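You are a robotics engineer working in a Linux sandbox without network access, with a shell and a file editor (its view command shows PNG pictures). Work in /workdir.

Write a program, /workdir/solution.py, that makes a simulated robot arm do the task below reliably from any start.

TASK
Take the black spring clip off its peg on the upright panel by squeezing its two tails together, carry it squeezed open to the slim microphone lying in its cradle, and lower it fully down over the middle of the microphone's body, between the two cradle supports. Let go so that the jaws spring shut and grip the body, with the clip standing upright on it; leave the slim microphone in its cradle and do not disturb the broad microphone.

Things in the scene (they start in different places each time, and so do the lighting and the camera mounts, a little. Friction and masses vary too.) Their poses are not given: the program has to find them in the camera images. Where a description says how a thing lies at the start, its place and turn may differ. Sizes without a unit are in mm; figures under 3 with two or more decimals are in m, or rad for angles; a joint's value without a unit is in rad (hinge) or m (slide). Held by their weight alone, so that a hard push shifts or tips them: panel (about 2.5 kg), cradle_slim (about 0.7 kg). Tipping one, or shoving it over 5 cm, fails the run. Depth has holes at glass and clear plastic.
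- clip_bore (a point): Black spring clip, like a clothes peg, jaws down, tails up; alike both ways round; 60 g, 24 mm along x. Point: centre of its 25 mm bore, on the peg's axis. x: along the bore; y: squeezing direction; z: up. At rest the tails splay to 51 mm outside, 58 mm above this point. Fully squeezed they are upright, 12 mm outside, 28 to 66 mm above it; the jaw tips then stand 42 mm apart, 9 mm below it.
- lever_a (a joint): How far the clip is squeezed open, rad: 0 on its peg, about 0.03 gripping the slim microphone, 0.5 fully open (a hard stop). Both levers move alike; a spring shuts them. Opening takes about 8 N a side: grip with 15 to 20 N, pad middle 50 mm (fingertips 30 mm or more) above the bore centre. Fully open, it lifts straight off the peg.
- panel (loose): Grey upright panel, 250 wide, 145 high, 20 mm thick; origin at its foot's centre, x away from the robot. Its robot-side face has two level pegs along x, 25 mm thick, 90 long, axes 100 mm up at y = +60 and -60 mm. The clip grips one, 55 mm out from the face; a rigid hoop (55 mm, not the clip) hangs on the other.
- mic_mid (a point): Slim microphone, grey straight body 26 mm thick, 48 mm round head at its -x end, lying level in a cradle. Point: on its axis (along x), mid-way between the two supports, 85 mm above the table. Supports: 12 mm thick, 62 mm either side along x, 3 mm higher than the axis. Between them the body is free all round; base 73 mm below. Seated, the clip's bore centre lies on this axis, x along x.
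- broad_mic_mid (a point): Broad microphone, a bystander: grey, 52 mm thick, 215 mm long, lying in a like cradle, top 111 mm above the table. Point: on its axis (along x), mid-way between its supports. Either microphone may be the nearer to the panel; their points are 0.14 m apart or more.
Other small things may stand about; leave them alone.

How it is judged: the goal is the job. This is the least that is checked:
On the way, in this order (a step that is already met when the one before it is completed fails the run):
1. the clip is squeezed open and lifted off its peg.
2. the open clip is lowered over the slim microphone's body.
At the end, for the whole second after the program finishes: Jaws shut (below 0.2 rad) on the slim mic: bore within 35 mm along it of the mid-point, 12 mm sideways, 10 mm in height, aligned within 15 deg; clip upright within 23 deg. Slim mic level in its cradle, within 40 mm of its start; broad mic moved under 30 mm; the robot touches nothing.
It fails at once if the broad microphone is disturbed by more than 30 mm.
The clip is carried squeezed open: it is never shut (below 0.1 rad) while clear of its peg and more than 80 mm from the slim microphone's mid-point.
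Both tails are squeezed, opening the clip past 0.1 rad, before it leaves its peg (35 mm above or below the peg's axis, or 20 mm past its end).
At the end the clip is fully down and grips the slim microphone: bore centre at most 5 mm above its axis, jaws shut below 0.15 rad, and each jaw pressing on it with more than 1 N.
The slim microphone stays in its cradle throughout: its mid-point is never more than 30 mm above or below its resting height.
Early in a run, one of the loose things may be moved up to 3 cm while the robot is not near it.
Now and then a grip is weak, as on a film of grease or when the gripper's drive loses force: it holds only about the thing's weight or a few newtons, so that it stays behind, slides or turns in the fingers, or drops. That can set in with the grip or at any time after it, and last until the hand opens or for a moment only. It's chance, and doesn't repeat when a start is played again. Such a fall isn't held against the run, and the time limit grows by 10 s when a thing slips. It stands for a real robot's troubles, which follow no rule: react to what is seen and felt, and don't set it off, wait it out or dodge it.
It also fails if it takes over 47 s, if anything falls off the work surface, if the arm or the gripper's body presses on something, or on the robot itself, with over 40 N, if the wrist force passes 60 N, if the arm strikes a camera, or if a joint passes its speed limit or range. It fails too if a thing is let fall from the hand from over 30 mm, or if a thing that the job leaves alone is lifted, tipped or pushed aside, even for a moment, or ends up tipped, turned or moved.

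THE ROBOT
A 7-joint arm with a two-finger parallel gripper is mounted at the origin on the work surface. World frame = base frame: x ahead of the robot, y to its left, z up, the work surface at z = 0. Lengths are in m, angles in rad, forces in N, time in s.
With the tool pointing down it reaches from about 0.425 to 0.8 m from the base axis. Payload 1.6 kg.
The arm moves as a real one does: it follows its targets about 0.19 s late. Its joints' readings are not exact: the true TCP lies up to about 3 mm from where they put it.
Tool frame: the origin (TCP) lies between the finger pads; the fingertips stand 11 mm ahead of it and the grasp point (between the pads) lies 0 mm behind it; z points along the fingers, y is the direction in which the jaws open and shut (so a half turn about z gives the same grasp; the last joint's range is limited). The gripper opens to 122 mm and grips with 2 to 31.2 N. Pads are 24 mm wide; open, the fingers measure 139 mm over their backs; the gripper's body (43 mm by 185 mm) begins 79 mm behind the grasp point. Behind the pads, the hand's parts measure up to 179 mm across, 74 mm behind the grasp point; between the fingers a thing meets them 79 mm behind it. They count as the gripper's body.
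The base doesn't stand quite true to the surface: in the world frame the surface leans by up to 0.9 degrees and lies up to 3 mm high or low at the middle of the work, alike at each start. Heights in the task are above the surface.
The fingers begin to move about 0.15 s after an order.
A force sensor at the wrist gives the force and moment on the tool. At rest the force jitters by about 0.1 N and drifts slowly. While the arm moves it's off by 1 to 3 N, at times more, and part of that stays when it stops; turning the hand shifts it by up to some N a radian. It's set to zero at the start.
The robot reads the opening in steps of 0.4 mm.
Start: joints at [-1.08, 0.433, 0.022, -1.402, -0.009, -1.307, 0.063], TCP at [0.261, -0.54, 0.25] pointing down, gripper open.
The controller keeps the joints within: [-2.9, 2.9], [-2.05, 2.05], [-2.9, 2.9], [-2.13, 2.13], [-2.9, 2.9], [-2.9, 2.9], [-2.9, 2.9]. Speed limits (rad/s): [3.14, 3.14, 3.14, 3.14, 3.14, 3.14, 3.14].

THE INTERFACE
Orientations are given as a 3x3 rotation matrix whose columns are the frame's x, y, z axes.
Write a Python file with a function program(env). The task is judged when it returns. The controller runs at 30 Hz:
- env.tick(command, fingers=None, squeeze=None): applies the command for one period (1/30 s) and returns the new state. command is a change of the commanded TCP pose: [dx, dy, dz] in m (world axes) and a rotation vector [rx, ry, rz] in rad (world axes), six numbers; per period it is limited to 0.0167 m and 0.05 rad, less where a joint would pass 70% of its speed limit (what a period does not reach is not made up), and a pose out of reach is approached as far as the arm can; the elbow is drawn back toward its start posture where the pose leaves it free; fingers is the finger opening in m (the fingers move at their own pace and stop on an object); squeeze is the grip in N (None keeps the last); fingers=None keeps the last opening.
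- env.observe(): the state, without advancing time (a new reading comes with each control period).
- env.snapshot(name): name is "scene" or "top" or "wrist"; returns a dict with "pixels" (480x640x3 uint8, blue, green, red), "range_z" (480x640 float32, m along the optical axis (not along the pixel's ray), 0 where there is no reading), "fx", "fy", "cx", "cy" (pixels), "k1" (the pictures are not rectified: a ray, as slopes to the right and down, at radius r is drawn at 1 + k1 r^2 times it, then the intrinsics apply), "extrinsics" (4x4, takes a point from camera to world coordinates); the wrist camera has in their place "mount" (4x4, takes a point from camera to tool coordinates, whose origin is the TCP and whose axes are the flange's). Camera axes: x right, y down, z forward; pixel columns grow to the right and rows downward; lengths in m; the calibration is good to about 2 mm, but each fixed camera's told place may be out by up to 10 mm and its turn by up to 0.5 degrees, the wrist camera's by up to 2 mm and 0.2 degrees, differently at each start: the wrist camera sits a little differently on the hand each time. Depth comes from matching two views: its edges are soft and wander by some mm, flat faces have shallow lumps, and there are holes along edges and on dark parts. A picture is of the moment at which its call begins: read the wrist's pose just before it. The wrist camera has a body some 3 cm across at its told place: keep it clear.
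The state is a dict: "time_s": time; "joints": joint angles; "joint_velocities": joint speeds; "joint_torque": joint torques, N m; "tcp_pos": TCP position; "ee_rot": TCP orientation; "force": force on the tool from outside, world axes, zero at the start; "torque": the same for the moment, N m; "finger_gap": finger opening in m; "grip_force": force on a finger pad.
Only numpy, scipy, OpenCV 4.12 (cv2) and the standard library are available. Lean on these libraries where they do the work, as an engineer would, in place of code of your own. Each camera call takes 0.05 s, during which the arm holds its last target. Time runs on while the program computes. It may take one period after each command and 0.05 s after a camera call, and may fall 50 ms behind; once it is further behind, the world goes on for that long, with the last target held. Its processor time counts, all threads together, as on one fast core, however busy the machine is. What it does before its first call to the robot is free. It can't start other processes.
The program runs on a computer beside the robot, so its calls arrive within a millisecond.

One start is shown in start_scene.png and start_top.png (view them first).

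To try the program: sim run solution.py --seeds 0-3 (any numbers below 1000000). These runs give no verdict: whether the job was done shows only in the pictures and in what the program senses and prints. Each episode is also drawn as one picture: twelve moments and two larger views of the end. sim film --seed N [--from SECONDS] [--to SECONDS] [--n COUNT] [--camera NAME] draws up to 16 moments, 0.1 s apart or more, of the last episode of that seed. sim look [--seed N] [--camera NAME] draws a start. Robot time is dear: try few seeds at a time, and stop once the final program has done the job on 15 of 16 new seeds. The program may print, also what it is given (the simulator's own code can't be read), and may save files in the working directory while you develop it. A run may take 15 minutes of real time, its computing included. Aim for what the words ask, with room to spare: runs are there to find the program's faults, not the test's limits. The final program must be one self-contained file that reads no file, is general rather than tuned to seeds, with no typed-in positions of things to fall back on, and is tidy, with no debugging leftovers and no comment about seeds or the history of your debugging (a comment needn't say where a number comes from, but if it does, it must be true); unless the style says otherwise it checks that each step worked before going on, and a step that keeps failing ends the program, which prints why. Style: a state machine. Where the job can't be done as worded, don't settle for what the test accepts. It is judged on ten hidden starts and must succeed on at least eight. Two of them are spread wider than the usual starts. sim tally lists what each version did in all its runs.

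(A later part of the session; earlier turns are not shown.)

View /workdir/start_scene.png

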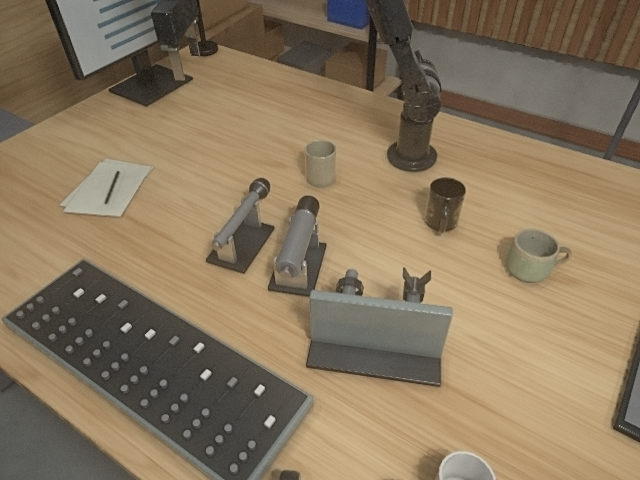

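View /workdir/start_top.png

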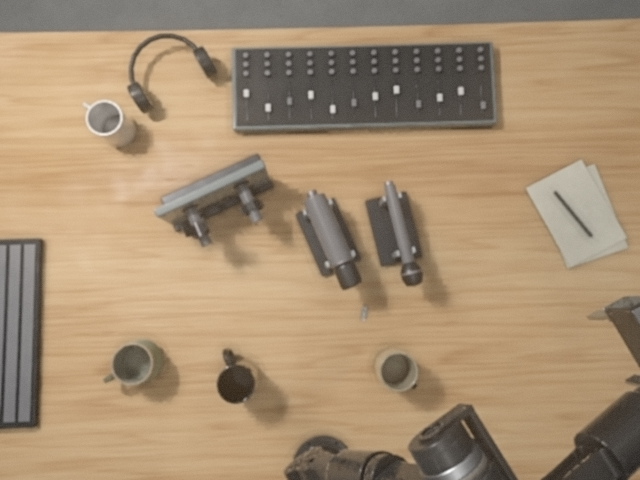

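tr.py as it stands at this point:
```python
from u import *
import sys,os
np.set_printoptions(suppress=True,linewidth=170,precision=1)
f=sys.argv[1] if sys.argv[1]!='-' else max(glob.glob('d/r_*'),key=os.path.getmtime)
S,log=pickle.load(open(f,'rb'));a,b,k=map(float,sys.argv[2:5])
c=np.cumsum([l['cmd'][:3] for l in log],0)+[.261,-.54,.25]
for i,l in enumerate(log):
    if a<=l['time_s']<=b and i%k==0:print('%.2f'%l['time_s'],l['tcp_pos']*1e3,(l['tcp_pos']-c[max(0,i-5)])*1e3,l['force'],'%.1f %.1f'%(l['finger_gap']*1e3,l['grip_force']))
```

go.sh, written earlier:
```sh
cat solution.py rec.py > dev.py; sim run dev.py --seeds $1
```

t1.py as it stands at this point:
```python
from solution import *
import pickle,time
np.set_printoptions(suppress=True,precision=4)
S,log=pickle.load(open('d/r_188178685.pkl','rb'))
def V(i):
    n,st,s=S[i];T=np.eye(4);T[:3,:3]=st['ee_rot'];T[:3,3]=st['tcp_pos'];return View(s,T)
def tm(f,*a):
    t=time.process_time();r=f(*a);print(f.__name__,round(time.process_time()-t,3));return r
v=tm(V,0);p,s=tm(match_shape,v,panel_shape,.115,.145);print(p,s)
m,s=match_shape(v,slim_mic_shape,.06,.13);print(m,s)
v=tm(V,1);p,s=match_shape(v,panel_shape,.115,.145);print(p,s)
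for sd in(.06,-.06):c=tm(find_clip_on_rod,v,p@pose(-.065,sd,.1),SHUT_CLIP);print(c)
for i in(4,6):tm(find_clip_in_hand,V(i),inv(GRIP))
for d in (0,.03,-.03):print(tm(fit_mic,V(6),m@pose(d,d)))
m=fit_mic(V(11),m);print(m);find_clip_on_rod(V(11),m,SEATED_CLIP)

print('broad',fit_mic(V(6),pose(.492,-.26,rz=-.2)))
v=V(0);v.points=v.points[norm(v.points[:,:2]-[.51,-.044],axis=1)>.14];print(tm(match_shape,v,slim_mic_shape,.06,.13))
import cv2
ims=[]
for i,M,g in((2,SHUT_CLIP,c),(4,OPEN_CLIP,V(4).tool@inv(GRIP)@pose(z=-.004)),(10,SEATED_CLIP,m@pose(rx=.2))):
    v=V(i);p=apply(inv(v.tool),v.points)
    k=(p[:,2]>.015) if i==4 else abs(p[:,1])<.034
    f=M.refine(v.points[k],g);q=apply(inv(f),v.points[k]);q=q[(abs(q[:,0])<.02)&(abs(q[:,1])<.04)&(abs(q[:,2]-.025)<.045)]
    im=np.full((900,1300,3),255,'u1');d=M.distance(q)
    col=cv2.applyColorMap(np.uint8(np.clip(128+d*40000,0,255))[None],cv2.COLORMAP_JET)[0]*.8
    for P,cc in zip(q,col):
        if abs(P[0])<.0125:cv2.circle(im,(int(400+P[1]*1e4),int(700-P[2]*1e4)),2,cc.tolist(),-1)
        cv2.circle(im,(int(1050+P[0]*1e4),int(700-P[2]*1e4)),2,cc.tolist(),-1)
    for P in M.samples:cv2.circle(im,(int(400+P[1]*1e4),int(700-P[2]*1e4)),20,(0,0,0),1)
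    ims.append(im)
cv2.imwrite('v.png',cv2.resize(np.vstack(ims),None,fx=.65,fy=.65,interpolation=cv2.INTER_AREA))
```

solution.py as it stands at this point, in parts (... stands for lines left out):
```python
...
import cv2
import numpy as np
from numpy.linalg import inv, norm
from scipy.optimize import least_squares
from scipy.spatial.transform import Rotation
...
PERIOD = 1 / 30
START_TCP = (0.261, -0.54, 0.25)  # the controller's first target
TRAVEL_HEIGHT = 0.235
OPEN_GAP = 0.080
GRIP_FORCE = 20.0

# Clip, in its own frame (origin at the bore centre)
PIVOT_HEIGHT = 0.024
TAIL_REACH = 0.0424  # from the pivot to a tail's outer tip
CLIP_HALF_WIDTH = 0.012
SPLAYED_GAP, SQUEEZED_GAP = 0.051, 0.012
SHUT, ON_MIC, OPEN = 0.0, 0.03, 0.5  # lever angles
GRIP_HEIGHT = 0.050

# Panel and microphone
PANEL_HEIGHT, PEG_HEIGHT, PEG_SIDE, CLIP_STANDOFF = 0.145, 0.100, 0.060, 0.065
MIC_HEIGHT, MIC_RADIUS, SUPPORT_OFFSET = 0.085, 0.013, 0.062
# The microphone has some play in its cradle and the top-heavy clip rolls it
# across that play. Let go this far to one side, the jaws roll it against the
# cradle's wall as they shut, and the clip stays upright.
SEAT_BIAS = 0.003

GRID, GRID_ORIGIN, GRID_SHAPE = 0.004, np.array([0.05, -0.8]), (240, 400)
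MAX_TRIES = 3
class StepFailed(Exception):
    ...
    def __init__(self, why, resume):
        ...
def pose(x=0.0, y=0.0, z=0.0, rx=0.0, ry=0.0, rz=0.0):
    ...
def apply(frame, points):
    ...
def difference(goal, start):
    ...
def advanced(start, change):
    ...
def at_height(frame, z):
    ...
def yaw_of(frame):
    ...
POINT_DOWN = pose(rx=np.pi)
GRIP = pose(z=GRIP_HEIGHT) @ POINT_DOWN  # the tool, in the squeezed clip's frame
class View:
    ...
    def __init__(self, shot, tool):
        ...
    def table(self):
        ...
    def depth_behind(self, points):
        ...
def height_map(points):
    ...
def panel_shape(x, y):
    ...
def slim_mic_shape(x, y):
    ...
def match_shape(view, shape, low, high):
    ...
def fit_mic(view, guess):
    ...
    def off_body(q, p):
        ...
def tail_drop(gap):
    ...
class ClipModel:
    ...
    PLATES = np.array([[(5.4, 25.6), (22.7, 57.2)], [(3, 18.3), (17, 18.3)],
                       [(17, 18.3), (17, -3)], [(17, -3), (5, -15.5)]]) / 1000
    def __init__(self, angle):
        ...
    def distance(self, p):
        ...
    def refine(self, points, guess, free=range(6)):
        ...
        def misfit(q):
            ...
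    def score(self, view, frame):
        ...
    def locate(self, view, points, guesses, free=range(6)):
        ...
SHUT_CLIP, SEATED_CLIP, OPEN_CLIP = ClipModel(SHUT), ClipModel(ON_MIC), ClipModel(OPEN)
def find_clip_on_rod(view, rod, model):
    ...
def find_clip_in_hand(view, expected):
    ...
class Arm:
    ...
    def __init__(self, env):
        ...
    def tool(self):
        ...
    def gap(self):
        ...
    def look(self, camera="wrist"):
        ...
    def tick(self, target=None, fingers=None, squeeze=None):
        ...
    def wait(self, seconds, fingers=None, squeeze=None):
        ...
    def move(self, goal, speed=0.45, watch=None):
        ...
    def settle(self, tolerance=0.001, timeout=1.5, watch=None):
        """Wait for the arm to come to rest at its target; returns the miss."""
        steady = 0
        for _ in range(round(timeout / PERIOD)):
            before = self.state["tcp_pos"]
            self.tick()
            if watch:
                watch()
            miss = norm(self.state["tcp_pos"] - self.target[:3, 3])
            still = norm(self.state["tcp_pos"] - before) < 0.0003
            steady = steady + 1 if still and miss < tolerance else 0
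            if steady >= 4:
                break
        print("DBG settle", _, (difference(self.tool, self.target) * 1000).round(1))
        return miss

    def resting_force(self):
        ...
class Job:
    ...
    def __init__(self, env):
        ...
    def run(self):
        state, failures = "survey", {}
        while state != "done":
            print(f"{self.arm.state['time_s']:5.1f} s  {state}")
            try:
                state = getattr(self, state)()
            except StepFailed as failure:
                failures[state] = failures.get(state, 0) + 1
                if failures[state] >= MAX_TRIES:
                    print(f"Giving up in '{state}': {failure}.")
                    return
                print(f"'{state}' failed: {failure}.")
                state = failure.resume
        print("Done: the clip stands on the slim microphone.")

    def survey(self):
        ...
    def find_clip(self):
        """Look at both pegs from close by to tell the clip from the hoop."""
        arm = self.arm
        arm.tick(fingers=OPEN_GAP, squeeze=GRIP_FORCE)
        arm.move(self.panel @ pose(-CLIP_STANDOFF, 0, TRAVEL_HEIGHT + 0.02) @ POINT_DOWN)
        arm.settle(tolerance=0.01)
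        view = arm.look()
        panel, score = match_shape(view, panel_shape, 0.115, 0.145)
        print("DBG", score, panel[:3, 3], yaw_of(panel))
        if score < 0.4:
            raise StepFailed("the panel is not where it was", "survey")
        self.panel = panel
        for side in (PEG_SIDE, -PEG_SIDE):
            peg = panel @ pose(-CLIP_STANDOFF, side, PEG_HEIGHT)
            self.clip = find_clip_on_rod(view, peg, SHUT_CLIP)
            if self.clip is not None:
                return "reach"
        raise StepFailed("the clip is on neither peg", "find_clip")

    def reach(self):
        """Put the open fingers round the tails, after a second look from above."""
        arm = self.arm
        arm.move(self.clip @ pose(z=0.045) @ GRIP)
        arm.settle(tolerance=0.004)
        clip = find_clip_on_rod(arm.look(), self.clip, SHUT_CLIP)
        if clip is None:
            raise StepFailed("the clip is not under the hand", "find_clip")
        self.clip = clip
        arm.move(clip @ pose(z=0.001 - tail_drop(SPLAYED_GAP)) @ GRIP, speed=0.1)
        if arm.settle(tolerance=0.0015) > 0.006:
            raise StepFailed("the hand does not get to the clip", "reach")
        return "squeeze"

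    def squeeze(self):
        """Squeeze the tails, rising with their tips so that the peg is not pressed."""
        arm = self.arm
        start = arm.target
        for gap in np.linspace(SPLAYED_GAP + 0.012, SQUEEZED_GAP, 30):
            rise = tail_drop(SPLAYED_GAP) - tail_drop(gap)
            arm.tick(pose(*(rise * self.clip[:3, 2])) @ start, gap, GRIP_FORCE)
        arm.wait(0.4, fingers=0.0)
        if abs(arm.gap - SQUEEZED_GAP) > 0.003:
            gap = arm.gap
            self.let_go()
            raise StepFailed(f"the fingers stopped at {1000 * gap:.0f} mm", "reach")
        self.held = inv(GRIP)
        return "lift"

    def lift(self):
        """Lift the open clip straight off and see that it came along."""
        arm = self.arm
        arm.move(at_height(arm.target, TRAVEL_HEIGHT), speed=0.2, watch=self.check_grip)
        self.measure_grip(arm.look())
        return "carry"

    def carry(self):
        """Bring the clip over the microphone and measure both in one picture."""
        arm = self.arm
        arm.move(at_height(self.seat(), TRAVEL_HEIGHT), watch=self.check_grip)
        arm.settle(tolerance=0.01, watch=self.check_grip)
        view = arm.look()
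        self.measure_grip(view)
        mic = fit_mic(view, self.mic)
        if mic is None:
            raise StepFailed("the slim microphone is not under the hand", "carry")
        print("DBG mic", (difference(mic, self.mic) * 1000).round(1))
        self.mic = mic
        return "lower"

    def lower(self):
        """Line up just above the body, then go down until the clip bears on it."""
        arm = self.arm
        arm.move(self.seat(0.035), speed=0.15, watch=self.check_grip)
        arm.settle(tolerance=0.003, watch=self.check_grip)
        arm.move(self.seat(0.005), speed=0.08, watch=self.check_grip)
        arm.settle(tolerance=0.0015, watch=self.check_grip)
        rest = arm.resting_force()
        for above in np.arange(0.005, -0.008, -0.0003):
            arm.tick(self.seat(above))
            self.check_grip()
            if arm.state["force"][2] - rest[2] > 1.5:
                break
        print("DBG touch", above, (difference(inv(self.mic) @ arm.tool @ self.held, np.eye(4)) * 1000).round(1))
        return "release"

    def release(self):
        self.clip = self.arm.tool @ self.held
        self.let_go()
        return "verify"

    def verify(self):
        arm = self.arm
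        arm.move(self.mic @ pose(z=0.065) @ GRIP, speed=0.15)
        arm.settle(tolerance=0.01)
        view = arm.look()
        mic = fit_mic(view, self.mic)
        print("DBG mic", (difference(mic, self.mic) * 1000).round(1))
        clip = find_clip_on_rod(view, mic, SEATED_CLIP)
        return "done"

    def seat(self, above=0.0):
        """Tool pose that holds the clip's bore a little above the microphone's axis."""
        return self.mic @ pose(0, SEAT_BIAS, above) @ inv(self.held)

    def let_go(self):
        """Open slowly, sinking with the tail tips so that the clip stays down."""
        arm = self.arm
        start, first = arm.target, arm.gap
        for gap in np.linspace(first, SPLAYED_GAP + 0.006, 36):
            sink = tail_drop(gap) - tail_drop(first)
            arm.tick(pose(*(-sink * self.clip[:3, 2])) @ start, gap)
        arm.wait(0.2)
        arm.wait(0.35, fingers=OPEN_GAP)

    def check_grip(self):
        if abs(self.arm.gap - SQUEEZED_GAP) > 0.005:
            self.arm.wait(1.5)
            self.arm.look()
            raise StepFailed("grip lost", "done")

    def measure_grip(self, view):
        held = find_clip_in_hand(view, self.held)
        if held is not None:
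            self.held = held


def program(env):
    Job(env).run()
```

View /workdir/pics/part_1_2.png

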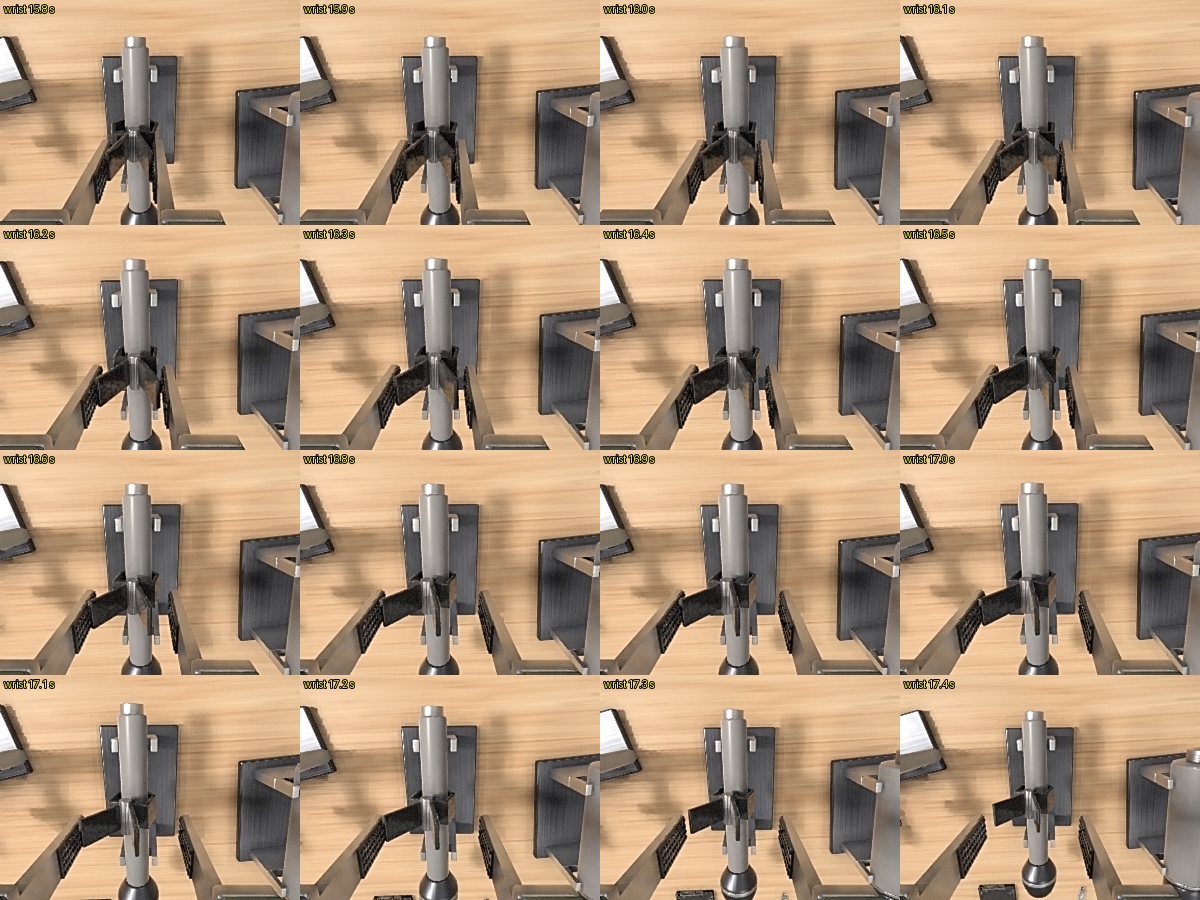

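```bash
cd /workdir; python3 - <<'E'
s=open('solution.py').read()
a=s.index('# The microphone has some play');b=s.index('\nGRID,')
s=s[:a]+s[b:]
s=s.replace('pose(0, SEAT_BIAS, above)','pose(z=above)')
s=s.replace('np.linspace(first, SPLAYED_GAP + 0.006, 36)','np.linspace(first, SPLAYED_GAP + 0.001, 36)')
s=s.replace('sink = tail_drop(gap) - tail_drop(first)','sink = tail_drop(min(gap, 0.047)) - tail_drop(first)')
s=s.replace('''        arm.wait(0.2)
        arm.wait(0.35, fingers=OPEN_GAP)
''','''        arm.wait(0.3)
        arm.settle(tolerance=0.0015)
''')
s=s.replace('tail_drop(SPLAYED_GAP) - tail_drop(gap)','tail_drop(SPLAYED_GAP) - tail_drop(gap - 0.003)')
s=s.replace('''        arm.settle(tolerance=0.01)
        view = arm.look()
        mic =''','''        arm.settle(tolerance=0.01)
        arm.wait(0.5, fingers=OPEN_GAP)
        view = arm.look()
        mic =''')
open('solution.py','w').write(s)
E
echo "np.set_printoptions(suppress=True,precision=4)" >> rec.py
sh go.sh 5-10 | grep -v "DBG settle"
```

```text
seed 5: ran (20.71 s, 0.61 s of it while the program computed)
  peaks (forces smoothed over 0.04 s; joint_speed as a share of its limit): {'wrist_N': 11.58, 'joint_speed': 0.3}
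  printed:
      0.0 s  survey
    DBG 0.71010005 0.6568265 [ 0.618   0.176  -0.0011] -0.2792573918365291 [ 0.57   -0.124  -0.0013] -0.06981371221040404
      0.0 s  find_clip
    DBG 0.8089565 [ 0.618   0.172  -0.0038] -0.2792470784899716
    DBG rod 0.96 [  1.3   6.4  -0.5  14.2  -0.  -34.1]
      4.0 s  reach
    DBG rod 0.99 [ -0.5  -0.5   0.1 -13.8  -0.  -20.3]
      8.0 s  squeeze
      9.4 s  lift
    DBG hand 1.0 [ -0.2   0.2  -1.3   0.  -30.5  -0. ]
     10.3 s  carry
    DBG hand 1.0 [ 0.6 -0.1  0.1 -0.  25.8  0. ]
    DBG mic [-0.8 -2.7 -2.8 -0.9  2.9 10. ]
     12.7 s  lower
    DBG touch -0.00039999999999999845 [ 0.6 -0.3  1.4 -0.4 -0.5 -3.5]
     15.8 s  release
     17.6 s  verify
    DBG mic [ 1.4  0.6  0.2 -0.5  0.  -5.2]
    DBG rod 0.98 [ -0.8  -0.5   0.8 -17.9   0.   10.6]
    Done: the clip stands on the slim microphone.
    d/r_188494752.pkl
seed 6: ran (19.57 s, 0.63 s of it while the program computed)
  peaks (forces smoothed over 0.04 s; joint_speed as a share of its limit): {'wrist_N': 9.83, 'joint_speed': 0.26}
  printed:
      0.0 s  survey
    DBG 0.7144226 0.70833325 [0.598  0.224  0.0001] 0.34909454781190574 [ 0.494  -0.008   0.0009] 0.2792833176229394
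      0.0 s  find_clip
    DBG 0.835831 [ 0.602   0.224  -0.0014] 0.3490697644556806
    DBG rod 0.91 [-0.4  0.7 -0.6  4.8  0.  23.6]
      4.1 s  reach
    DBG rod 0.99 [ -0.2  -0.9   0.  -13.8  -0.  -32.1]
      7.5 s  squeeze
      8.9 s  lift
    DBG hand 1.0 [  0.2   0.1  -1.    0.  -20.8  -0. ]
      9.8 s  carry
    DBG hand 1.0 [ -0.2  -0.1  -0.2  -0.  -18.9   0. ]
    DBG mic [-2.3  4.3 -3.4  6.2  6.4  6.8]
     11.8 s  lower
    DBG touch 0.0005000000000000013 [ 0.5 -0.2  1.9  0.3 -0.3 -3.3]
     14.8 s  release
     16.4 s  verify
    DBG mic [ 1.5  0.1  0.1 -0.1  0.1  6.4]
    DBG rod 0.97 [-1.6  0.5  1.2  7.1  0.  -8.1]
    Done: the clip stands on the slim microphone.
    d/r_188493313.pkl
seed 7: ran (21.31 s, 0.61 s of it while the program computed)
  peaks (forces smoothed over 0.04 s; joint_speed as a share of its limit): {'wrist_N': 10.11, 'joint_speed': 0.31}
  printed:
      0.0 s  survey
    DBG 0.5914264 0.74595547 [ 0.498   0.332  -0.0044] -0.13962709765018871 [ 0.57   -0.336  -0.0024] -0.13962709765018871
      0.0 s  find_clip
    DBG 0.83869004 [ 0.502   0.336  -0.0039] -0.13961999485237678
    DBG rod 0.95 [ -2.5   3.   -0.7  -2.4   0.  -10.5]
      4.5 s  reach
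    DBG rod 0.99 [ 0.2  0.   0.2  3.9 -0.  -7.7]
      7.8 s  squeeze
      9.2 s  lift
    DBG hand 1.0 [  0.5  -0.9  -1.1  -0.  -29.9  -0. ]
     10.1 s  carry
    DBG hand 1.0 [ 0.3  0.   0.4 -0.  10.9  0. ]
    DBG mic [ -1.7   0.9  -0.4   1.5  11.  -34.3]
     13.2 s  lower
    DBG touch -0.0009999999999999983 [ 0.6 -0.3  1.3 -0.9 -1.2 -3.4]
     16.3 s  release
     18.2 s  verify
    DBG mic [ 1.2  0.3  0.1 -0.   0.1  2. ]
    DBG rod 0.99 [ -0.8  -0.2   1.  -10.9   0.   -4.7]
    Done: the clip stands on the slim microphone.
    d/r_188495165.pkl
seed 8: ran (20.05 s, 0.62 s of it while the program computed)
  peaks (forces smoothed over 0.04 s; joint_speed as a share of its limit): {'wrist_N': 11.04, 'joint_speed': 0.27}
  printed:
      0.0 s  survey
    DBG 0.68057656 0.71337163 [ 0.562   0.164  -0.0033] -0.13962572381017307 [ 0.622  -0.192  -0.0025] 3.859791261720957e-06
      0.0 s  find_clip
    DBG 0.8684252 [ 0.558   0.168  -0.0029] -0.1396178369075591
    DBG rod 0.93 [ -1.2  -0.6  -0.7 -23.1  -0.   21.3]
      3.9 s  reach
    DBG rod 0.96 [ -0.3   1.   -0.   15.5  -0.  -59.8]
      7.3 s  squeeze
      8.7 s  lift
    DBG hand 1.0 [  1.   -1.1  -1.   -0.  -14.5   0. ]
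      9.6 s  carry
    DBG hand 1.0 [ 0.   0.   0.1 -0.   2.3  0. ]
    DBG mic [-7.4  7.3 -0.1 -1.5  3.9 -3.3]
     12.1 s  lower
    DBG touch -9.999999999999853e-05 [ 0.6 -0.3  1.6 -0.4 -0.4 -3.5]
     15.0 s  release
     17.0 s  verify
    DBG mic [ 1.1 -0.   0.1 -0.3 -0.2  3.7]
    DBG rod 0.98 [ -1.   -0.5   1.1 -16.9   0.   13.4]
    Done: the clip stands on the slim microphone.
    d/r_188495459.pkl
seed 9: ran (20.97 s, 0.54 s of it while the program computed)
  peaks (forces smoothed over 0.04 s; joint_speed as a share of its limit): {'wrist_N': 10.05, 'joint_speed': 0.4}
  printed:
      0.0 s  survey
    DBG 0.7732672 0.7075076 [0.562  0.312  0.0051] 5.061589087122322e-06 [ 0.49   -0.32    0.0053] 0.3490801794172518
      0.0 s  find_clip
    DBG 0.98412144 [ 0.55    0.312  -0.0037] 1.4785920069399115e-05
    DBG rod 0.91 [ 0.8  1.4 -0.4 -1.4  0.  29.6]
      4.4 s  reach
    DBG rod 0.99 [ -2.6  -0.2   0.2  -6.6  -0.  -23.6]
      7.4 s  squeeze
      8.8 s  lift
    DBG hand 1.0 [  0.5   0.4  -1.2   0.  -15.9  -0. ]
      9.7 s  carry
    DBG hand 1.0 [-0.  -0.1  0.  -0.  -3.7 -0. ]
    DBG mic [-13.9 -10.4  -9.2   1.4   2.  -10.9]
     12.5 s  lower
    DBG touch 0.0002000000000000014 [ 0.5 -0.6  1.9 -1.  -0.3 -3.6]
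     16.2 s  release
     17.9 s  verify
    DBG mic [  1.1  -0.6   0.1  -0.2   0.1 -10.1]
    DBG rod 0.98 [ -0.9  -0.    1.2 157.1  -0.5   5.8]
    Done: the clip stands on the slim microphone.
    d/r_188516074.pkl
seed 10: ran (20.1 s, 0.6 s of it while the program computed)
  peaks (forces smoothed over 0.04 s; joint_speed as a share of its limit): {'wrist_N': 12.66, 'joint_speed': 0.26}
  printed:
      0.0 s  survey
    DBG 0.688833 0.69888526 [ 0.634  0.236 -0.004] 0.13961002926725366 [ 0.598  -0.     -0.0056] 0.20942392090882736
      0.0 s  find_clip
    DBG 0.7636885 [ 0.634   0.24   -0.0021] 0.13963075473382652
    DBG rod 0.93 [ -4.6   6.4  -1.3 -10.   -2.6 -37.2]
      4.2 s  reach
    DBG rod 1.0 [ 0.7  0.3 -0.3  8.8 -0.  -1.3]
      8.1 s  squeeze
      9.5 s  lift
    DBG hand 1.0 [  0.4  -1.6  -0.8   0.  -14.7   0. ]
     10.4 s  carry
    DBG hand 1.0 [ -0.4   0.1  -0.2  -0.  -19.4   0. ]
    DBG mic [-13.2   3.4   2.5  -6.2   2.4  18.6]
     12.2 s  lower
    DBG touch -0.00039999999999999845 [ 0.6 -0.4  1.3 -0.4 -0.6 -3.6]
     15.3 s  release
     16.9 s  verify
    DBG mic [ 0.7 -0.6 -0.  -0.  -0.1 10.1]
    DBG rod 0.98 [  1.   -0.4   1.  -12.6  -0.    9.2]
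    Done: the clip stands on the slim microphone.
    d/r_188515116.pkl
seed 5 drawn, picture: /workdir/pics/film_13_5.png
seed 6 drawn, picture: /workdir/pics/film_13_6.png
seed 7 drawn, picture: /workdir/pics/film_13_7.png
seed 8 drawn, picture: /workdir/pics/film_13_8.png
seed 9 drawn, picture: /workdir/pics/film_13_9.png
seed 10 drawn, picture: /workdir/pics/film_13_10.png
6 run
```

```bash
cd /workdir; sim film --seed 9 --from 17.4 --to 19.0 --n 16 --camera wrist; python3 tr.py d/r_188516074.pkl 17 19.2 2; cp $(ls -t pics/part* | head -1) v.png
```

View /workdir/v.png

```text
picture: /workdir/pics/part_2_9.png
17.02 [ 474.8 -331.6  128.6] [ 1.2 -1.2  1.3] [-1.2  1.4  5.2] 32.0 4.6
17.09 [ 474.9 -331.6  128. ] [ 1.2 -1.2  1.3] [-1.2  1.4  5.1] 34.2 4.6
17.16 [ 474.9 -331.6  127.5] [ 1.3 -1.2  1.3] [-1.   1.5  5.2] 36.8 4.5
17.23 [ 474.9 -331.6  126.9] [ 1.3 -1.2  1.2] [-1.4  1.5  5.1] 39.1 4.5
17.29 [ 474.9 -331.6  126.2] [ 1.3 -1.2  1.2] [-1.   1.3  4.9] 41.4 4.5
17.36 [ 474.6 -331.1  125.5] [ 1.  -0.7  1.2] [-1.7  1.9  5.2] 43.6 3.9
17.43 [ 474.5 -330.   124.8] [0.8 0.4 1.2] [-2.1  2.   5.5] 45.9 3.6
17.49 [ 475.  -330.3  123.6] [1.4 0.1 0.2] [-1.1  1.5  1.9] 48.1 0.0
17.56 [ 474.8 -330.6  122.6] [ 1.2 -0.2 -0.8] [-1.   1.4  1.5] 50.4 0.0
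17.62 [ 474.2 -330.2  122.7] [ 0.6  0.2 -0.7] [-1.1  1.5  1.8] 51.5 0.0
17.69 [ 473.9 -330.1  122.5] [ 0.3  0.3 -0.9] [-1.2  1.5  1.5] 51.9 0.0
17.76 [ 474.  -330.2  122.6] [ 0.3  0.2 -0.8] [-1.1  1.5  1.8] 51.9 0.0
17.82 [ 473.9 -330.3  122.5] [ 0.3  0.1 -0.9] [-1.1  1.7  1.6] 51.9 0.0
17.89 [ 474.  -330.3  122.6] [ 0.3  0.1 -0.8] [-1.3  1.7  1.7] 51.9 0.0
17.96 [ 473.9 -330.4  122.5] [ 0.3  0.1 -0.9] [-1.1  1.7  1.7] 51.9 0.0
18.02 [ 474.  -330.4  122.5] [ 0.3  0.  -0.8] [-1.1  1.7  1.7] 51.9 0.0
18.09 [ 473.7 -330.2  122.5] [ 0.1  0.2 -1.1] [-1.1  1.6  1.5] 51.9 0.0
18.16 [ 472.5 -329.5  122.5] [-1.1  0.9 -2.6] [-1.7  1.7  1.5] 51.9 0.0
18.23 [ 470.7 -328.4  122.9] [-3.   2.  -5.5] [-1.6  2.   1.1] 51.9 0.0
18.29 [ 470.5 -328.6  127.2] [-3.3  1.8 -6.6] [-0.9  2.6  0.9] 51.9 0.0
18.36 [ 471.5 -329.8  135.7] [-2.4  0.6 -5.6] [-1.4  1.8  1.6] 51.9 0.0
18.43 [ 472.1 -330.9  145.5] [-1.9 -0.5 -4.6] [-1.4  0.6  1.8] 51.9 0.0
18.49 [ 472.5 -331.7  155.6] [-1.7 -1.4 -4.1] [-1.6  1.4  1.5] 51.9 0.0
18.56 [ 472.8 -331.9  164.9] [-1.5 -1.5 -4.4] [-1.7  1.6  1.9] 51.9 0.0
18.62 [ 473.  -331.9  173.4] [-1.4 -1.5 -4.8] [-1.3  1.3  1.5] 51.9 0.0
18.69 [ 473.3 -331.9  180.9] [-1.2 -1.6 -4.6] [-0.5  1.3  1.9] 51.9 0.0
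18.76 [ 473.9 -331.6  186.9] [-0.7 -1.3 -4.1] [-1.4  1.3  1.5] 51.9 0.0
18.82 [ 474.3 -331.3  190.8] [-0.4 -1.  -3.5] [-1.2  1.6  1.8] 51.9 0.0
18.89 [ 474.5 -331.   193. ] [-0.2 -0.7 -2.8] [-1.   2.   1.6] 51.9 0.0
18.96 [ 474.6 -330.6  194. ] [-0.1 -0.3 -2. ] [-1.1  1.8  1.8] 51.9 0.0
19.02 [ 474.7 -330.4  194.5] [-0.  -0.1 -1.5] [-1.3  1.6  1.6] 51.9 0.0
19.09 [ 474.8 -330.3  194.8] [ 0.1 -0.  -1.2] [-1.1  1.5  1.5] 51.9 0.0
19.16 [ 474.9 -330.2  195. ] [ 0.3  0.1 -1. ] [-1.4  1.4  1.4] 51.9 0.0
```

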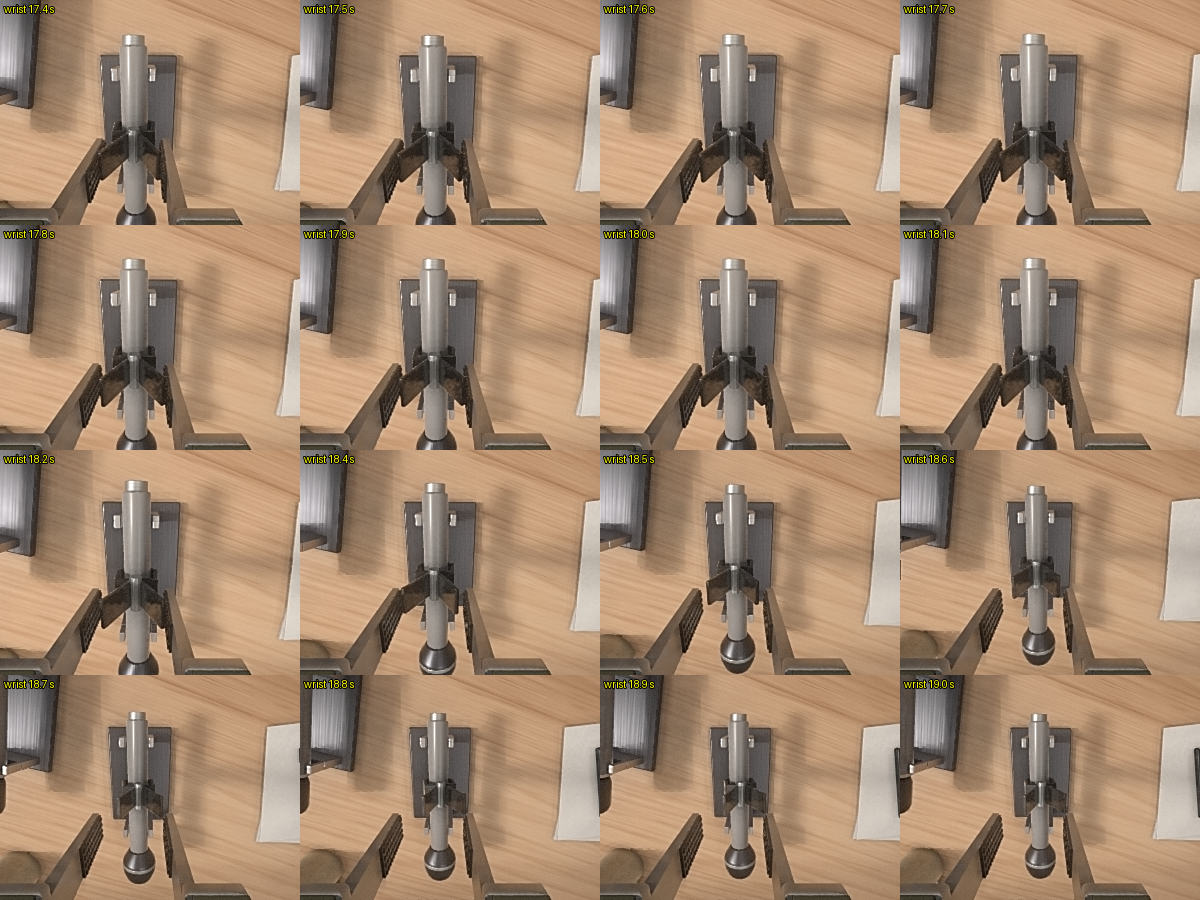

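```bash
cd /workdir; python3 - <<'E'
s=open('solution.py').read()
a=s.index('    def reach(self)');b=s.index('def program')
s=s[:a]+'''    def reach(self):
        """Put the open fingers round the tails, after a second look from above."""
        arm = self.arm
        arm.move(self.clip @ pose(z=0.045) @ GRIP)
        arm.tick(fingers=OPEN_GAP)
        arm.settle(tolerance=0.004)
        clip = find_clip_on_rod(arm.look(), self.clip, SHUT_CLIP)
        if clip is None:
            raise StepFailed("the clip is not under the hand", "recover")
        self.clip = clip
        arm.move(clip @ pose(z=0.001 - tail_drop(SPLAYED_GAP)) @ GRIP, speed=0.1)
        if arm.settle(tolerance=0.0015) > 0.006:
            raise StepFailed("the hand does not get to the clip", "reach")
        return "squeeze"

    def squeeze(self):
        """Squeeze the tails, following their tips, which rise as they close."""
        arm = self.arm
        start = arm.target
        for gap in np.linspace(SPLAYED_GAP + 0.012, SQUEEZED_GAP, 30):
            rise = tail_drop(SPLAYED_GAP) - tail_drop(gap - 0.003)
            arm.tick(pose(*(rise * self.clip[:3, 2])) @ start, gap, GRIP_FORCE)
        arm.wait(0.4, fingers=0.0)
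        if not self.squeezed():
            gap = arm.gap
            self.let_go(SPLAYED_GAP)
            raise StepFailed(f"the fingers stopped at {1000 * gap:.0f} mm", "recover")
        self.held = inv(arm.tool) @ self.clip
        return "lift"

    def lift(self):
        """Lift the open clip straight up and see that it came along."""
        arm = self.arm
        arm.move(at_height(arm.target, TRAVEL_HEIGHT), speed=0.2, watch=self.check_grip)
        self.measure_grip(arm.look())
        return "carry"

    def carry(self):
        """Bring the clip over the microphone and measure both in one picture."""
        arm = self.arm
        arm.move(at_height(self.seat(), TRAVEL_HEIGHT), watch=self.check_grip)
        arm.settle(tolerance=0.01, watch=self.check_grip)
        view = arm.look()
        self.measure_grip(view)
        self.measure_mic(view, resume="carry")
        return "lower"

    def lower(self):
        """Line up just above the body, then go down until the clip bears on it."""
        arm = self.arm
        arm.move(self.seat(0.035), speed=0.15, watch=self.check_grip)
        arm.settle(tolerance=0.003, watch=self.check_grip)
        self.measure_grip(arm.look())
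        rest = arm.resting_force()

        def check_way_down():
            self.check_grip()
            if arm.state["force"][2] - rest[2] > 6.0:
                raise StepFailed("the clip met something on its way down", "lift")

        arm.move(self.seat(0.005), speed=0.08, watch=check_way_down)
        arm.settle(tolerance=0.0015, watch=check_way_down)
        for above in np.arange(0.005, -0.006, -0.0003):
            arm.tick(self.seat(above))
            self.check_grip()
            if arm.state["force"][2] - rest[2] > 1.5 and above < 0.001:
                break
        self.measure_grip(arm.look())
        _, across, above = (inv(self.mic) @ arm.tool @ self.held)[:3, 3]
        print("DBG touch", across, above)
        if abs(across) > 0.005 or above > 0.005:
            raise StepFailed("the clip is not down over the body", "lift")
        return "release"

    def release(self):
        """Let the jaws shut and draw the fingers off the tails."""
        arm = self.arm
        self.clip = arm.tool @ self.held
        self.let_go(SEATED_GAP)
        if arm.gap < SEATED_GAP:
            raise StepFailed("the fingers did not open", "release")
        arm.move(pose(z=0.075) @ arm.target, speed=0.12)
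        return "verify"

    def verify(self):
        """See that the clip is fully down, upright and in the middle of the body."""
        arm = self.arm
        arm.tick(fingers=OPEN_GAP)
        arm.move(self.mic @ pose(z=0.070) @ GRIP)
        arm.settle(tolerance=0.01)
        view = arm.look()
        self.measure_mic(view, resume="verify")
        clip = find_clip_on_rod(view, self.mic, SEATED_CLIP)
        if clip is None:
            raise StepFailed("the clip is not on the microphone", "recover")
        self.clip = clip
        offset = inv(self.mic) @ clip
        along, across, above = 1000 * offset[:3, 3]
        lean = np.degrees(np.arccos(min(offset[2, 2], 1.0)))
        report = (f"the clip sits {along:.1f} mm along, {across:.1f} mm across and "
                  f"{above:.1f} mm above the mid-point, leaning {lean:.1f} deg")
        if abs(along) > 20 or abs(across) > 5 or abs(above) > 4 or lean > 14:
            raise StepFailed(report, "reach")
        print(f"Done: {report}.")
        return "done"

    def recover(self):
        """After a bad grip: find out where the clip is now."""
        arm = self.arm
        arm.settle(tolerance=0.01)
        if self.squeezed() and find_clip_in_hand(arm.look(), self.held) is not None:
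            return "lift"
        print("DBG gap", arm.gap, arm.state["grip_force"])
        arm.look()
        arm.move(at_height(arm.target, TRAVEL_HEIGHT + 0.04), speed=0.2)
        arm.wait(0.6, fingers=OPEN_GAP)
        arm.look()
        return "find_clip"

    def seat(self, above=0.0):
        """Tool pose that holds the clip's bore a little above the microphone's axis."""
        return self.mic @ pose(z=above) @ inv(self.held)

    def let_go(self, free_gap):
        """Open slowly, sinking with the tail tips so that the clip stays down.

        A tail can cling to its pad and be pulled over, so the fingers open only
        just past `free_gap`, where the tails come to rest.
        """
        arm = self.arm
        start, first = arm.target, arm.gap
        for gap in np.linspace(first, free_gap + 0.004, 36):
            sink = tail_drop(min(gap, free_gap - 0.001)) - tail_drop(first)
            arm.tick(pose(*(-sink * self.clip[:3, 2])) @ start, gap)
        arm.wait(0.3)
        arm.settle(tolerance=0.0015)

    def squeezed(self):
        return abs(self.arm.gap - SQUEEZED_GAP) < 0.004

    def check_grip(self):
        if not self.squeezed():
            raise StepFailed(f"the grip gave way (gap {1000 * self.arm.gap:.0f} mm)", "recover")

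    def measure_grip(self, view):
        held = find_clip_in_hand(view, self.held)
        if held is None:
            raise StepFailed("the open clip is not seen in the hand", "recover")
        self.held = held

    def measure_mic(self, view, resume):
        mic = fit_mic(view, self.mic)
        if mic is None:
            raise StepFailed("the slim microphone is not seen in its cradle", resume)
        print("DBG mic", (difference(mic, self.mic) * 1000).round(1))
        self.mic = mic


'''+s[b:]
s=s.replace('SPLAYED_GAP, SQUEEZED_GAP = 0.051, 0.012','SPLAYED_GAP, SEATED_GAP, SQUEEZED_GAP = 0.051, 0.048, 0.012  # over the tails')
s=s.replace('''        print("Done: the clip stands on the slim microphone.")\n''','')
open('solution.py','w').write(s)
E
sh go.sh 11-22 > o.txt; grep -E "^seed.*ran|peaks|hand|touch|fail|Giv|Done|d/r_|Error|gap" o.txt
```

```text
seed 11: ran (23.32 s, 1.11 s of it while the program computed)
  peaks (forces smoothed over 0.04 s; joint_speed as a share of its limit): {'wrist_N': 12.77, 'joint_speed': 0.24}
    DBG hand 1.0 [ -0.1  -0.1  -1.3   0.3 -43.3  -0.1]
    DBG hand 1.0 [-0.1  0.1  0.1 -0.1  8.1  0. ]
    DBG hand 1.0 [ 0.3 -0.1  0.1  0.  -1.2 -0. ]
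    DBG hand 0.33 [  -1.5    0.4   -0.7    3.8 -603.7   -1. ]
    'lower' failed: the open clip is not seen in the hand.
    DBG hand 0.33 [  -4.6    0.9   -3.1    4.8 -772.5   -1.3]
    DBG gap 0.011656 19.99474346637726
    'find_clip' failed: the clip is on neither peg.
    'find_clip' failed: the clip is on neither peg.
    Giving up in 'find_clip': the clip is on neither peg.
    d/r_188627694.pkl
seed 12: ran (25.61 s, 1.16 s of it while the program computed)
  peaks (forces smoothed over 0.04 s; joint_speed as a share of its limit): {'wrist_N': 9.43, 'joint_speed': 0.38}
    DBG hand 1.0 [  1.1  -1.8  -0.9  -0.1 -27.3  -0. ]
    DBG hand 1.0 [ 0.3  0.   0.1  0.  19.3  0. ]
    DBG hand 1.0 [-0.  -0.1  0.1 -0.  -4.4 -0. ]
    DBG hand 0.32 [  -10.6     1.7    -7.5    -2.9 -1201.3    -0.2]
    'lower' failed: the open clip is not seen in the hand.
    DBG hand 0.32 [  -6.1    0.8   -4.    -2.  -812.    -0.2]
    DBG gap 0.011656 20.000954568386078
    'find_clip' failed: the clip is on neither peg.
    'find_clip' failed: the clip is on neither peg.
    Giving up in 'find_clip': the clip is on neither peg.
    d/r_188623988.pkl
seed 13: ran (25.47 s, 1.16 s of it while the program computed)
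  peaks (forces smoothed over 0.04 s; joint_speed as a share of its limit): {'wrist_N': 9.19, 'joint_speed': 0.27}
    DBG hand 1.0 [  0.   -1.3  -1.   -0.1 -29.6   0. ]
    DBG hand 1.0 [ 0.2  0.2 -0.   0.1 13.1 -0. ]
    DBG hand 1.0 [-0.  -0.  -0.1 -0.  -2.4  0. ]
    DBG hand 0.33 [  -3.     0.3   -1.5   -3.2 -676.7    0.1]
    'lower' failed: the open clip is not seen in the hand.
    DBG hand 0.34 [  -3.7    0.4   -2.3   -3.2 -676.3    0.1]
    DBG gap 0.011656 20.001398026943207
    'find_clip' failed: the clip is on neither peg.
    'find_clip' failed: the clip is on neither peg.
    Giving up in 'find_clip': the clip is on neither peg.
    d/r_188625077.pkl
seed 14: ran (24.14 s, 1.19 s of it while the program computed)
  peaks (forces smoothed over 0.04 s; joint_speed as a share of its limit): {'wrist_N': 10.52, 'joint_speed': 0.27}
    DBG hand 1.0 [  1.   -0.1  -1.2  -0.1 -36.1  -0. ]
    DBG hand 1.0 [ 0.4 -0.1  0.1  0.  15.8  0. ]
    DBG hand 1.0 [ -0.3   0.1   0.   -0.  -11.9  -0. ]
    DBG hand 0.35 [  -3.1    0.8   -1.9   -0.9 -634.9   -0.7]
    'lower' failed: the open clip is not seen in the hand.
    DBG hand 0.35 [  -1.5   -0.3   -0.8   -0.9 -610.    -0.6]
    DBG gap 0.011656 19.995032250881195
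    'find_clip' failed: the clip is on neither peg.
    'find_clip' failed: the clip is on neither peg.
    Giving up in 'find_clip': the clip is on neither peg.
    d/r_188623238.pkl
seed 15: ran (24.25 s, 1.07 s of it while the program computed)
  peaks (forces smoothed over 0.04 s; joint_speed as a share of its limit): {'wrist_N': 11.04, 'joint_speed': 0.26}
    DBG hand 1.0 [  1.3  -1.1  -1.1  -0.1 -14.7  -0.1]
    DBG hand 1.0 [-0.1  0.   0.1 -0.  -1.7 -0. ]
    DBG hand 1.0 [-0.1  0.   0.1 -0.  -2.  -0. ]
    DBG hand 0.33 [  -5.     0.7   -3.    -5.8 -741.9   -4.3]
    'lower' failed: the open clip is not seen in the hand.
    DBG hand 0.35 [  -2.2    0.4   -1.9   -5.1 -653.5   -3.8]
    DBG gap 0.011656 19.99703586101532
    'find_clip' failed: the clip is on neither peg.
    'find_clip' failed: the clip is on neither peg.
    Giving up in 'find_clip': the clip is on neither peg.
    d/r_188659913.pkl
seed 16: ran (23.34 s, 1.16 s of it while the program computed)
  peaks (forces smoothed over 0.04 s; joint_speed as a share of its limit): {'wrist_N': 12.24, 'joint_speed': 0.4}
    DBG hand 1.0 [ -3.2  -0.3  -1.1  -0.  -19.2  -0.1]
    DBG hand 1.0 [-0.1 -0.1  0.   0.   0.7  0. ]
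    DBG hand 1.0 [ 0.2 -0.   0.   0.   5.2  0. ]
    DBG hand 0.31 [  -5.3    1.1   -2.9   -0.4 -781.8   -4.9]
    'lower' failed: the open clip is not seen in the hand.
    DBG hand 0.3 [  -5.4    0.1   -3.7   -0.4 -783.9   -4.9]
    DBG gap 0.011656 20.004531741142273
    'find_clip' failed: the clip is on neither peg.
    'find_clip' failed: the clip is on neither peg.
    Giving up in 'find_clip': the clip is on neither peg.
    d/r_188654468.pkl
seed 17: ran (22.52 s, 1.07 s of it while the program computed)
  peaks (forces smoothed over 0.04 s; joint_speed as a share of its limit): {'wrist_N': 11.39, 'joint_speed': 0.37}
    DBG hand 1.0 [ 0.7 -0.3 -0.7 -0.  -6.6 -0. ]
    DBG hand 1.0 [ -0.3  -0.1  -0.3  -0.  -13.7  -0. ]
    DBG hand 1.0 [ -0.3   0.   -0.1  -0.  -13.9  -0. ]
    DBG hand 0.31 [  -3.6    0.4   -2.2   -2.2 -723.8   -1.6]
    'lower' failed: the open clip is not seen in the hand.
    DBG hand 0.32 [  -3.9    0.9   -2.4   -2.2 -712.9   -1.6]
    DBG gap 0.011656 20.0019371509552
    'find_clip' failed: the clip is on neither peg.
    'find_clip' failed: the clip is on neither peg.
    Giving up in 'find_clip': the clip is on neither peg.
    d/r_188654977.pkl
seed 18: ran (23.85 s, 1.1 s of it while the program computed)
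  peaks (forces smoothed over 0.04 s; joint_speed as a share of its limit): {'wrist_N': 9.56, 'joint_speed': 0.38}
    DBG hand 1.0 [ 0.6 -0.7 -1.  -0.  -9.7 -0. ]
    DBG hand 1.0 [-0.  -0.   0.2  0.   0.3  0. ]
    DBG hand 1.0 [-0.1  0.   0.1  0.   1.9  0. ]
    DBG hand 0.35 [  -1.9   -0.2   -1.3   -1.3 -626.7   -1.5]
    'lower' failed: the open clip is not seen in the hand.
    DBG hand 0.34 [  -2.8    0.3   -2.2   -1.5 -689.4   -1.6]
    DBG gap 0.011656 19.994359016418457
    'find_clip' failed: the clip is on neither peg.
    'find_clip' failed: the clip is on neither peg.
    Giving up in 'find_clip': the clip is on neither peg.
    d/r_188662971.pkl
seed 19: ran (26.16 s, 1.14 s of it while the program computed)
  peaks (forces smoothed over 0.04 s; joint_speed as a share of its limit): {'wrist_N': 12.32, 'joint_speed': 0.29}
    DBG hand 1.0 [  0.2   0.   -1.   -0.1 -15.3  -0. ]
    DBG hand 1.0 [-0.1 -0.1  0.2 -0.  -1.1 -0. ]
    DBG hand 1.0 [ 0.   0.1 -0.2 -0.  -7.1 -0. ]
    DBG hand 0.3 [   -9.3     0.6    -5.9    -5.7 -1091.9    -3.1]
    'lower' failed: the open clip is not seen in the hand.
    DBG hand 0.33 [  -3.4    0.3   -2.5   -3.7 -722.2   -2.1]
    DBG gap 0.011656 19.999456107616425
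    'find_clip' failed: the clip is on neither peg.
    'find_clip' failed: the clip is on neither peg.
    Giving up in 'find_clip': the clip is on neither peg.
    d/r_188690953.pkl
seed 20: ran (23.45 s, 1.13 s of it while the program computed)
  peaks (forces smoothed over 0.04 s; joint_speed as a share of its limit): {'wrist_N': 12.42, 'joint_speed': 0.23}
    DBG hand 1.0 [ -0.1  -0.5  -1.   -0.  -25.1  -0.1]
    DBG hand 1.0 [ 0.1  0.  -0.1 -0.  -3.5 -0. ]
    DBG hand 1.0 [ 0.1 -0.   0.   0.   7.   0. ]
    DBG hand 0.32 [  -1.4   -0.3   -1.    -1.2 -612.4   -2.3]
    'lower' failed: the open clip is not seen in the hand.
    DBG hand 0.31 [  -5.9   -0.4   -4.1   -1.5 -798.8   -3. ]
    DBG gap 0.011656 19.99849408864975
    'find_clip' failed: the clip is on neither peg.
    'find_clip' failed: the clip is on neither peg.
    Giving up in 'find_clip': the clip is on neither peg.
    d/r_188684647.pkl
seed 21: ran (24.72 s, 1.11 s of it while the program computed)
  peaks (forces smoothed over 0.04 s; joint_speed as a share of its limit): {'wrist_N': 11.05, 'joint_speed': 0.26}
    DBG hand 1.0 [  0.4  -0.4  -0.8   0.1 -13.7  -0.1]
    DBG hand 1.0 [-0.2  0.  -0.1  0.  -7.1 -0. ]
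    DBG hand 1.0 [ 0.   0.1  0.  -0.   5.3  0. ]
    DBG hand 0.32 [  -3.5   -0.4   -2.8    4.3 -714.9   -2.8]
    'lower' failed: the open clip is not seen in the hand.
    DBG hand 0.31 [  -6.    -0.2   -4.5    4.9 -803.5   -3.2]
    DBG gap 0.011656 20.00502437353134
    'find_clip' failed: the clip is on neither peg.
    'find_clip' failed: the clip is on neither peg.
    Giving up in 'find_clip': the clip is on neither peg.
    d/r_188689905.pkl
seed 22: ran (23.8 s, 1.15 s of it while the program computed)
  peaks (forces smoothed over 0.04 s; joint_speed as a share of its limit): {'wrist_N': 12.57, 'joint_speed': 0.23}
    DBG hand 1.0 [ -0.4  -0.1  -1.1   0.1 -35.   -0.2]
    DBG hand 1.0 [ 0.   0.1  0.  -0.   5.1  0. ]
    DBG hand 1.0 [ 0.5 -0.1  0.2 -0.  14.2  0.1]
    DBG hand 0.33 [  -5.2    0.8   -3.3    1.7 -772.6   -3.7]
    'lower' failed: the open clip is not seen in the hand.
    DBG hand 0.33 [  -3.5   -0.2   -2.2    1.5 -702.6   -3.3]
    DBG gap 0.011656 19.994150698184967
    'find_clip' failed: the clip is on neither peg.
    'find_clip' failed: the clip is on neither peg.
    Giving up in 'find_clip': the clip is on neither peg.
    d/r_188692076.pkl
```

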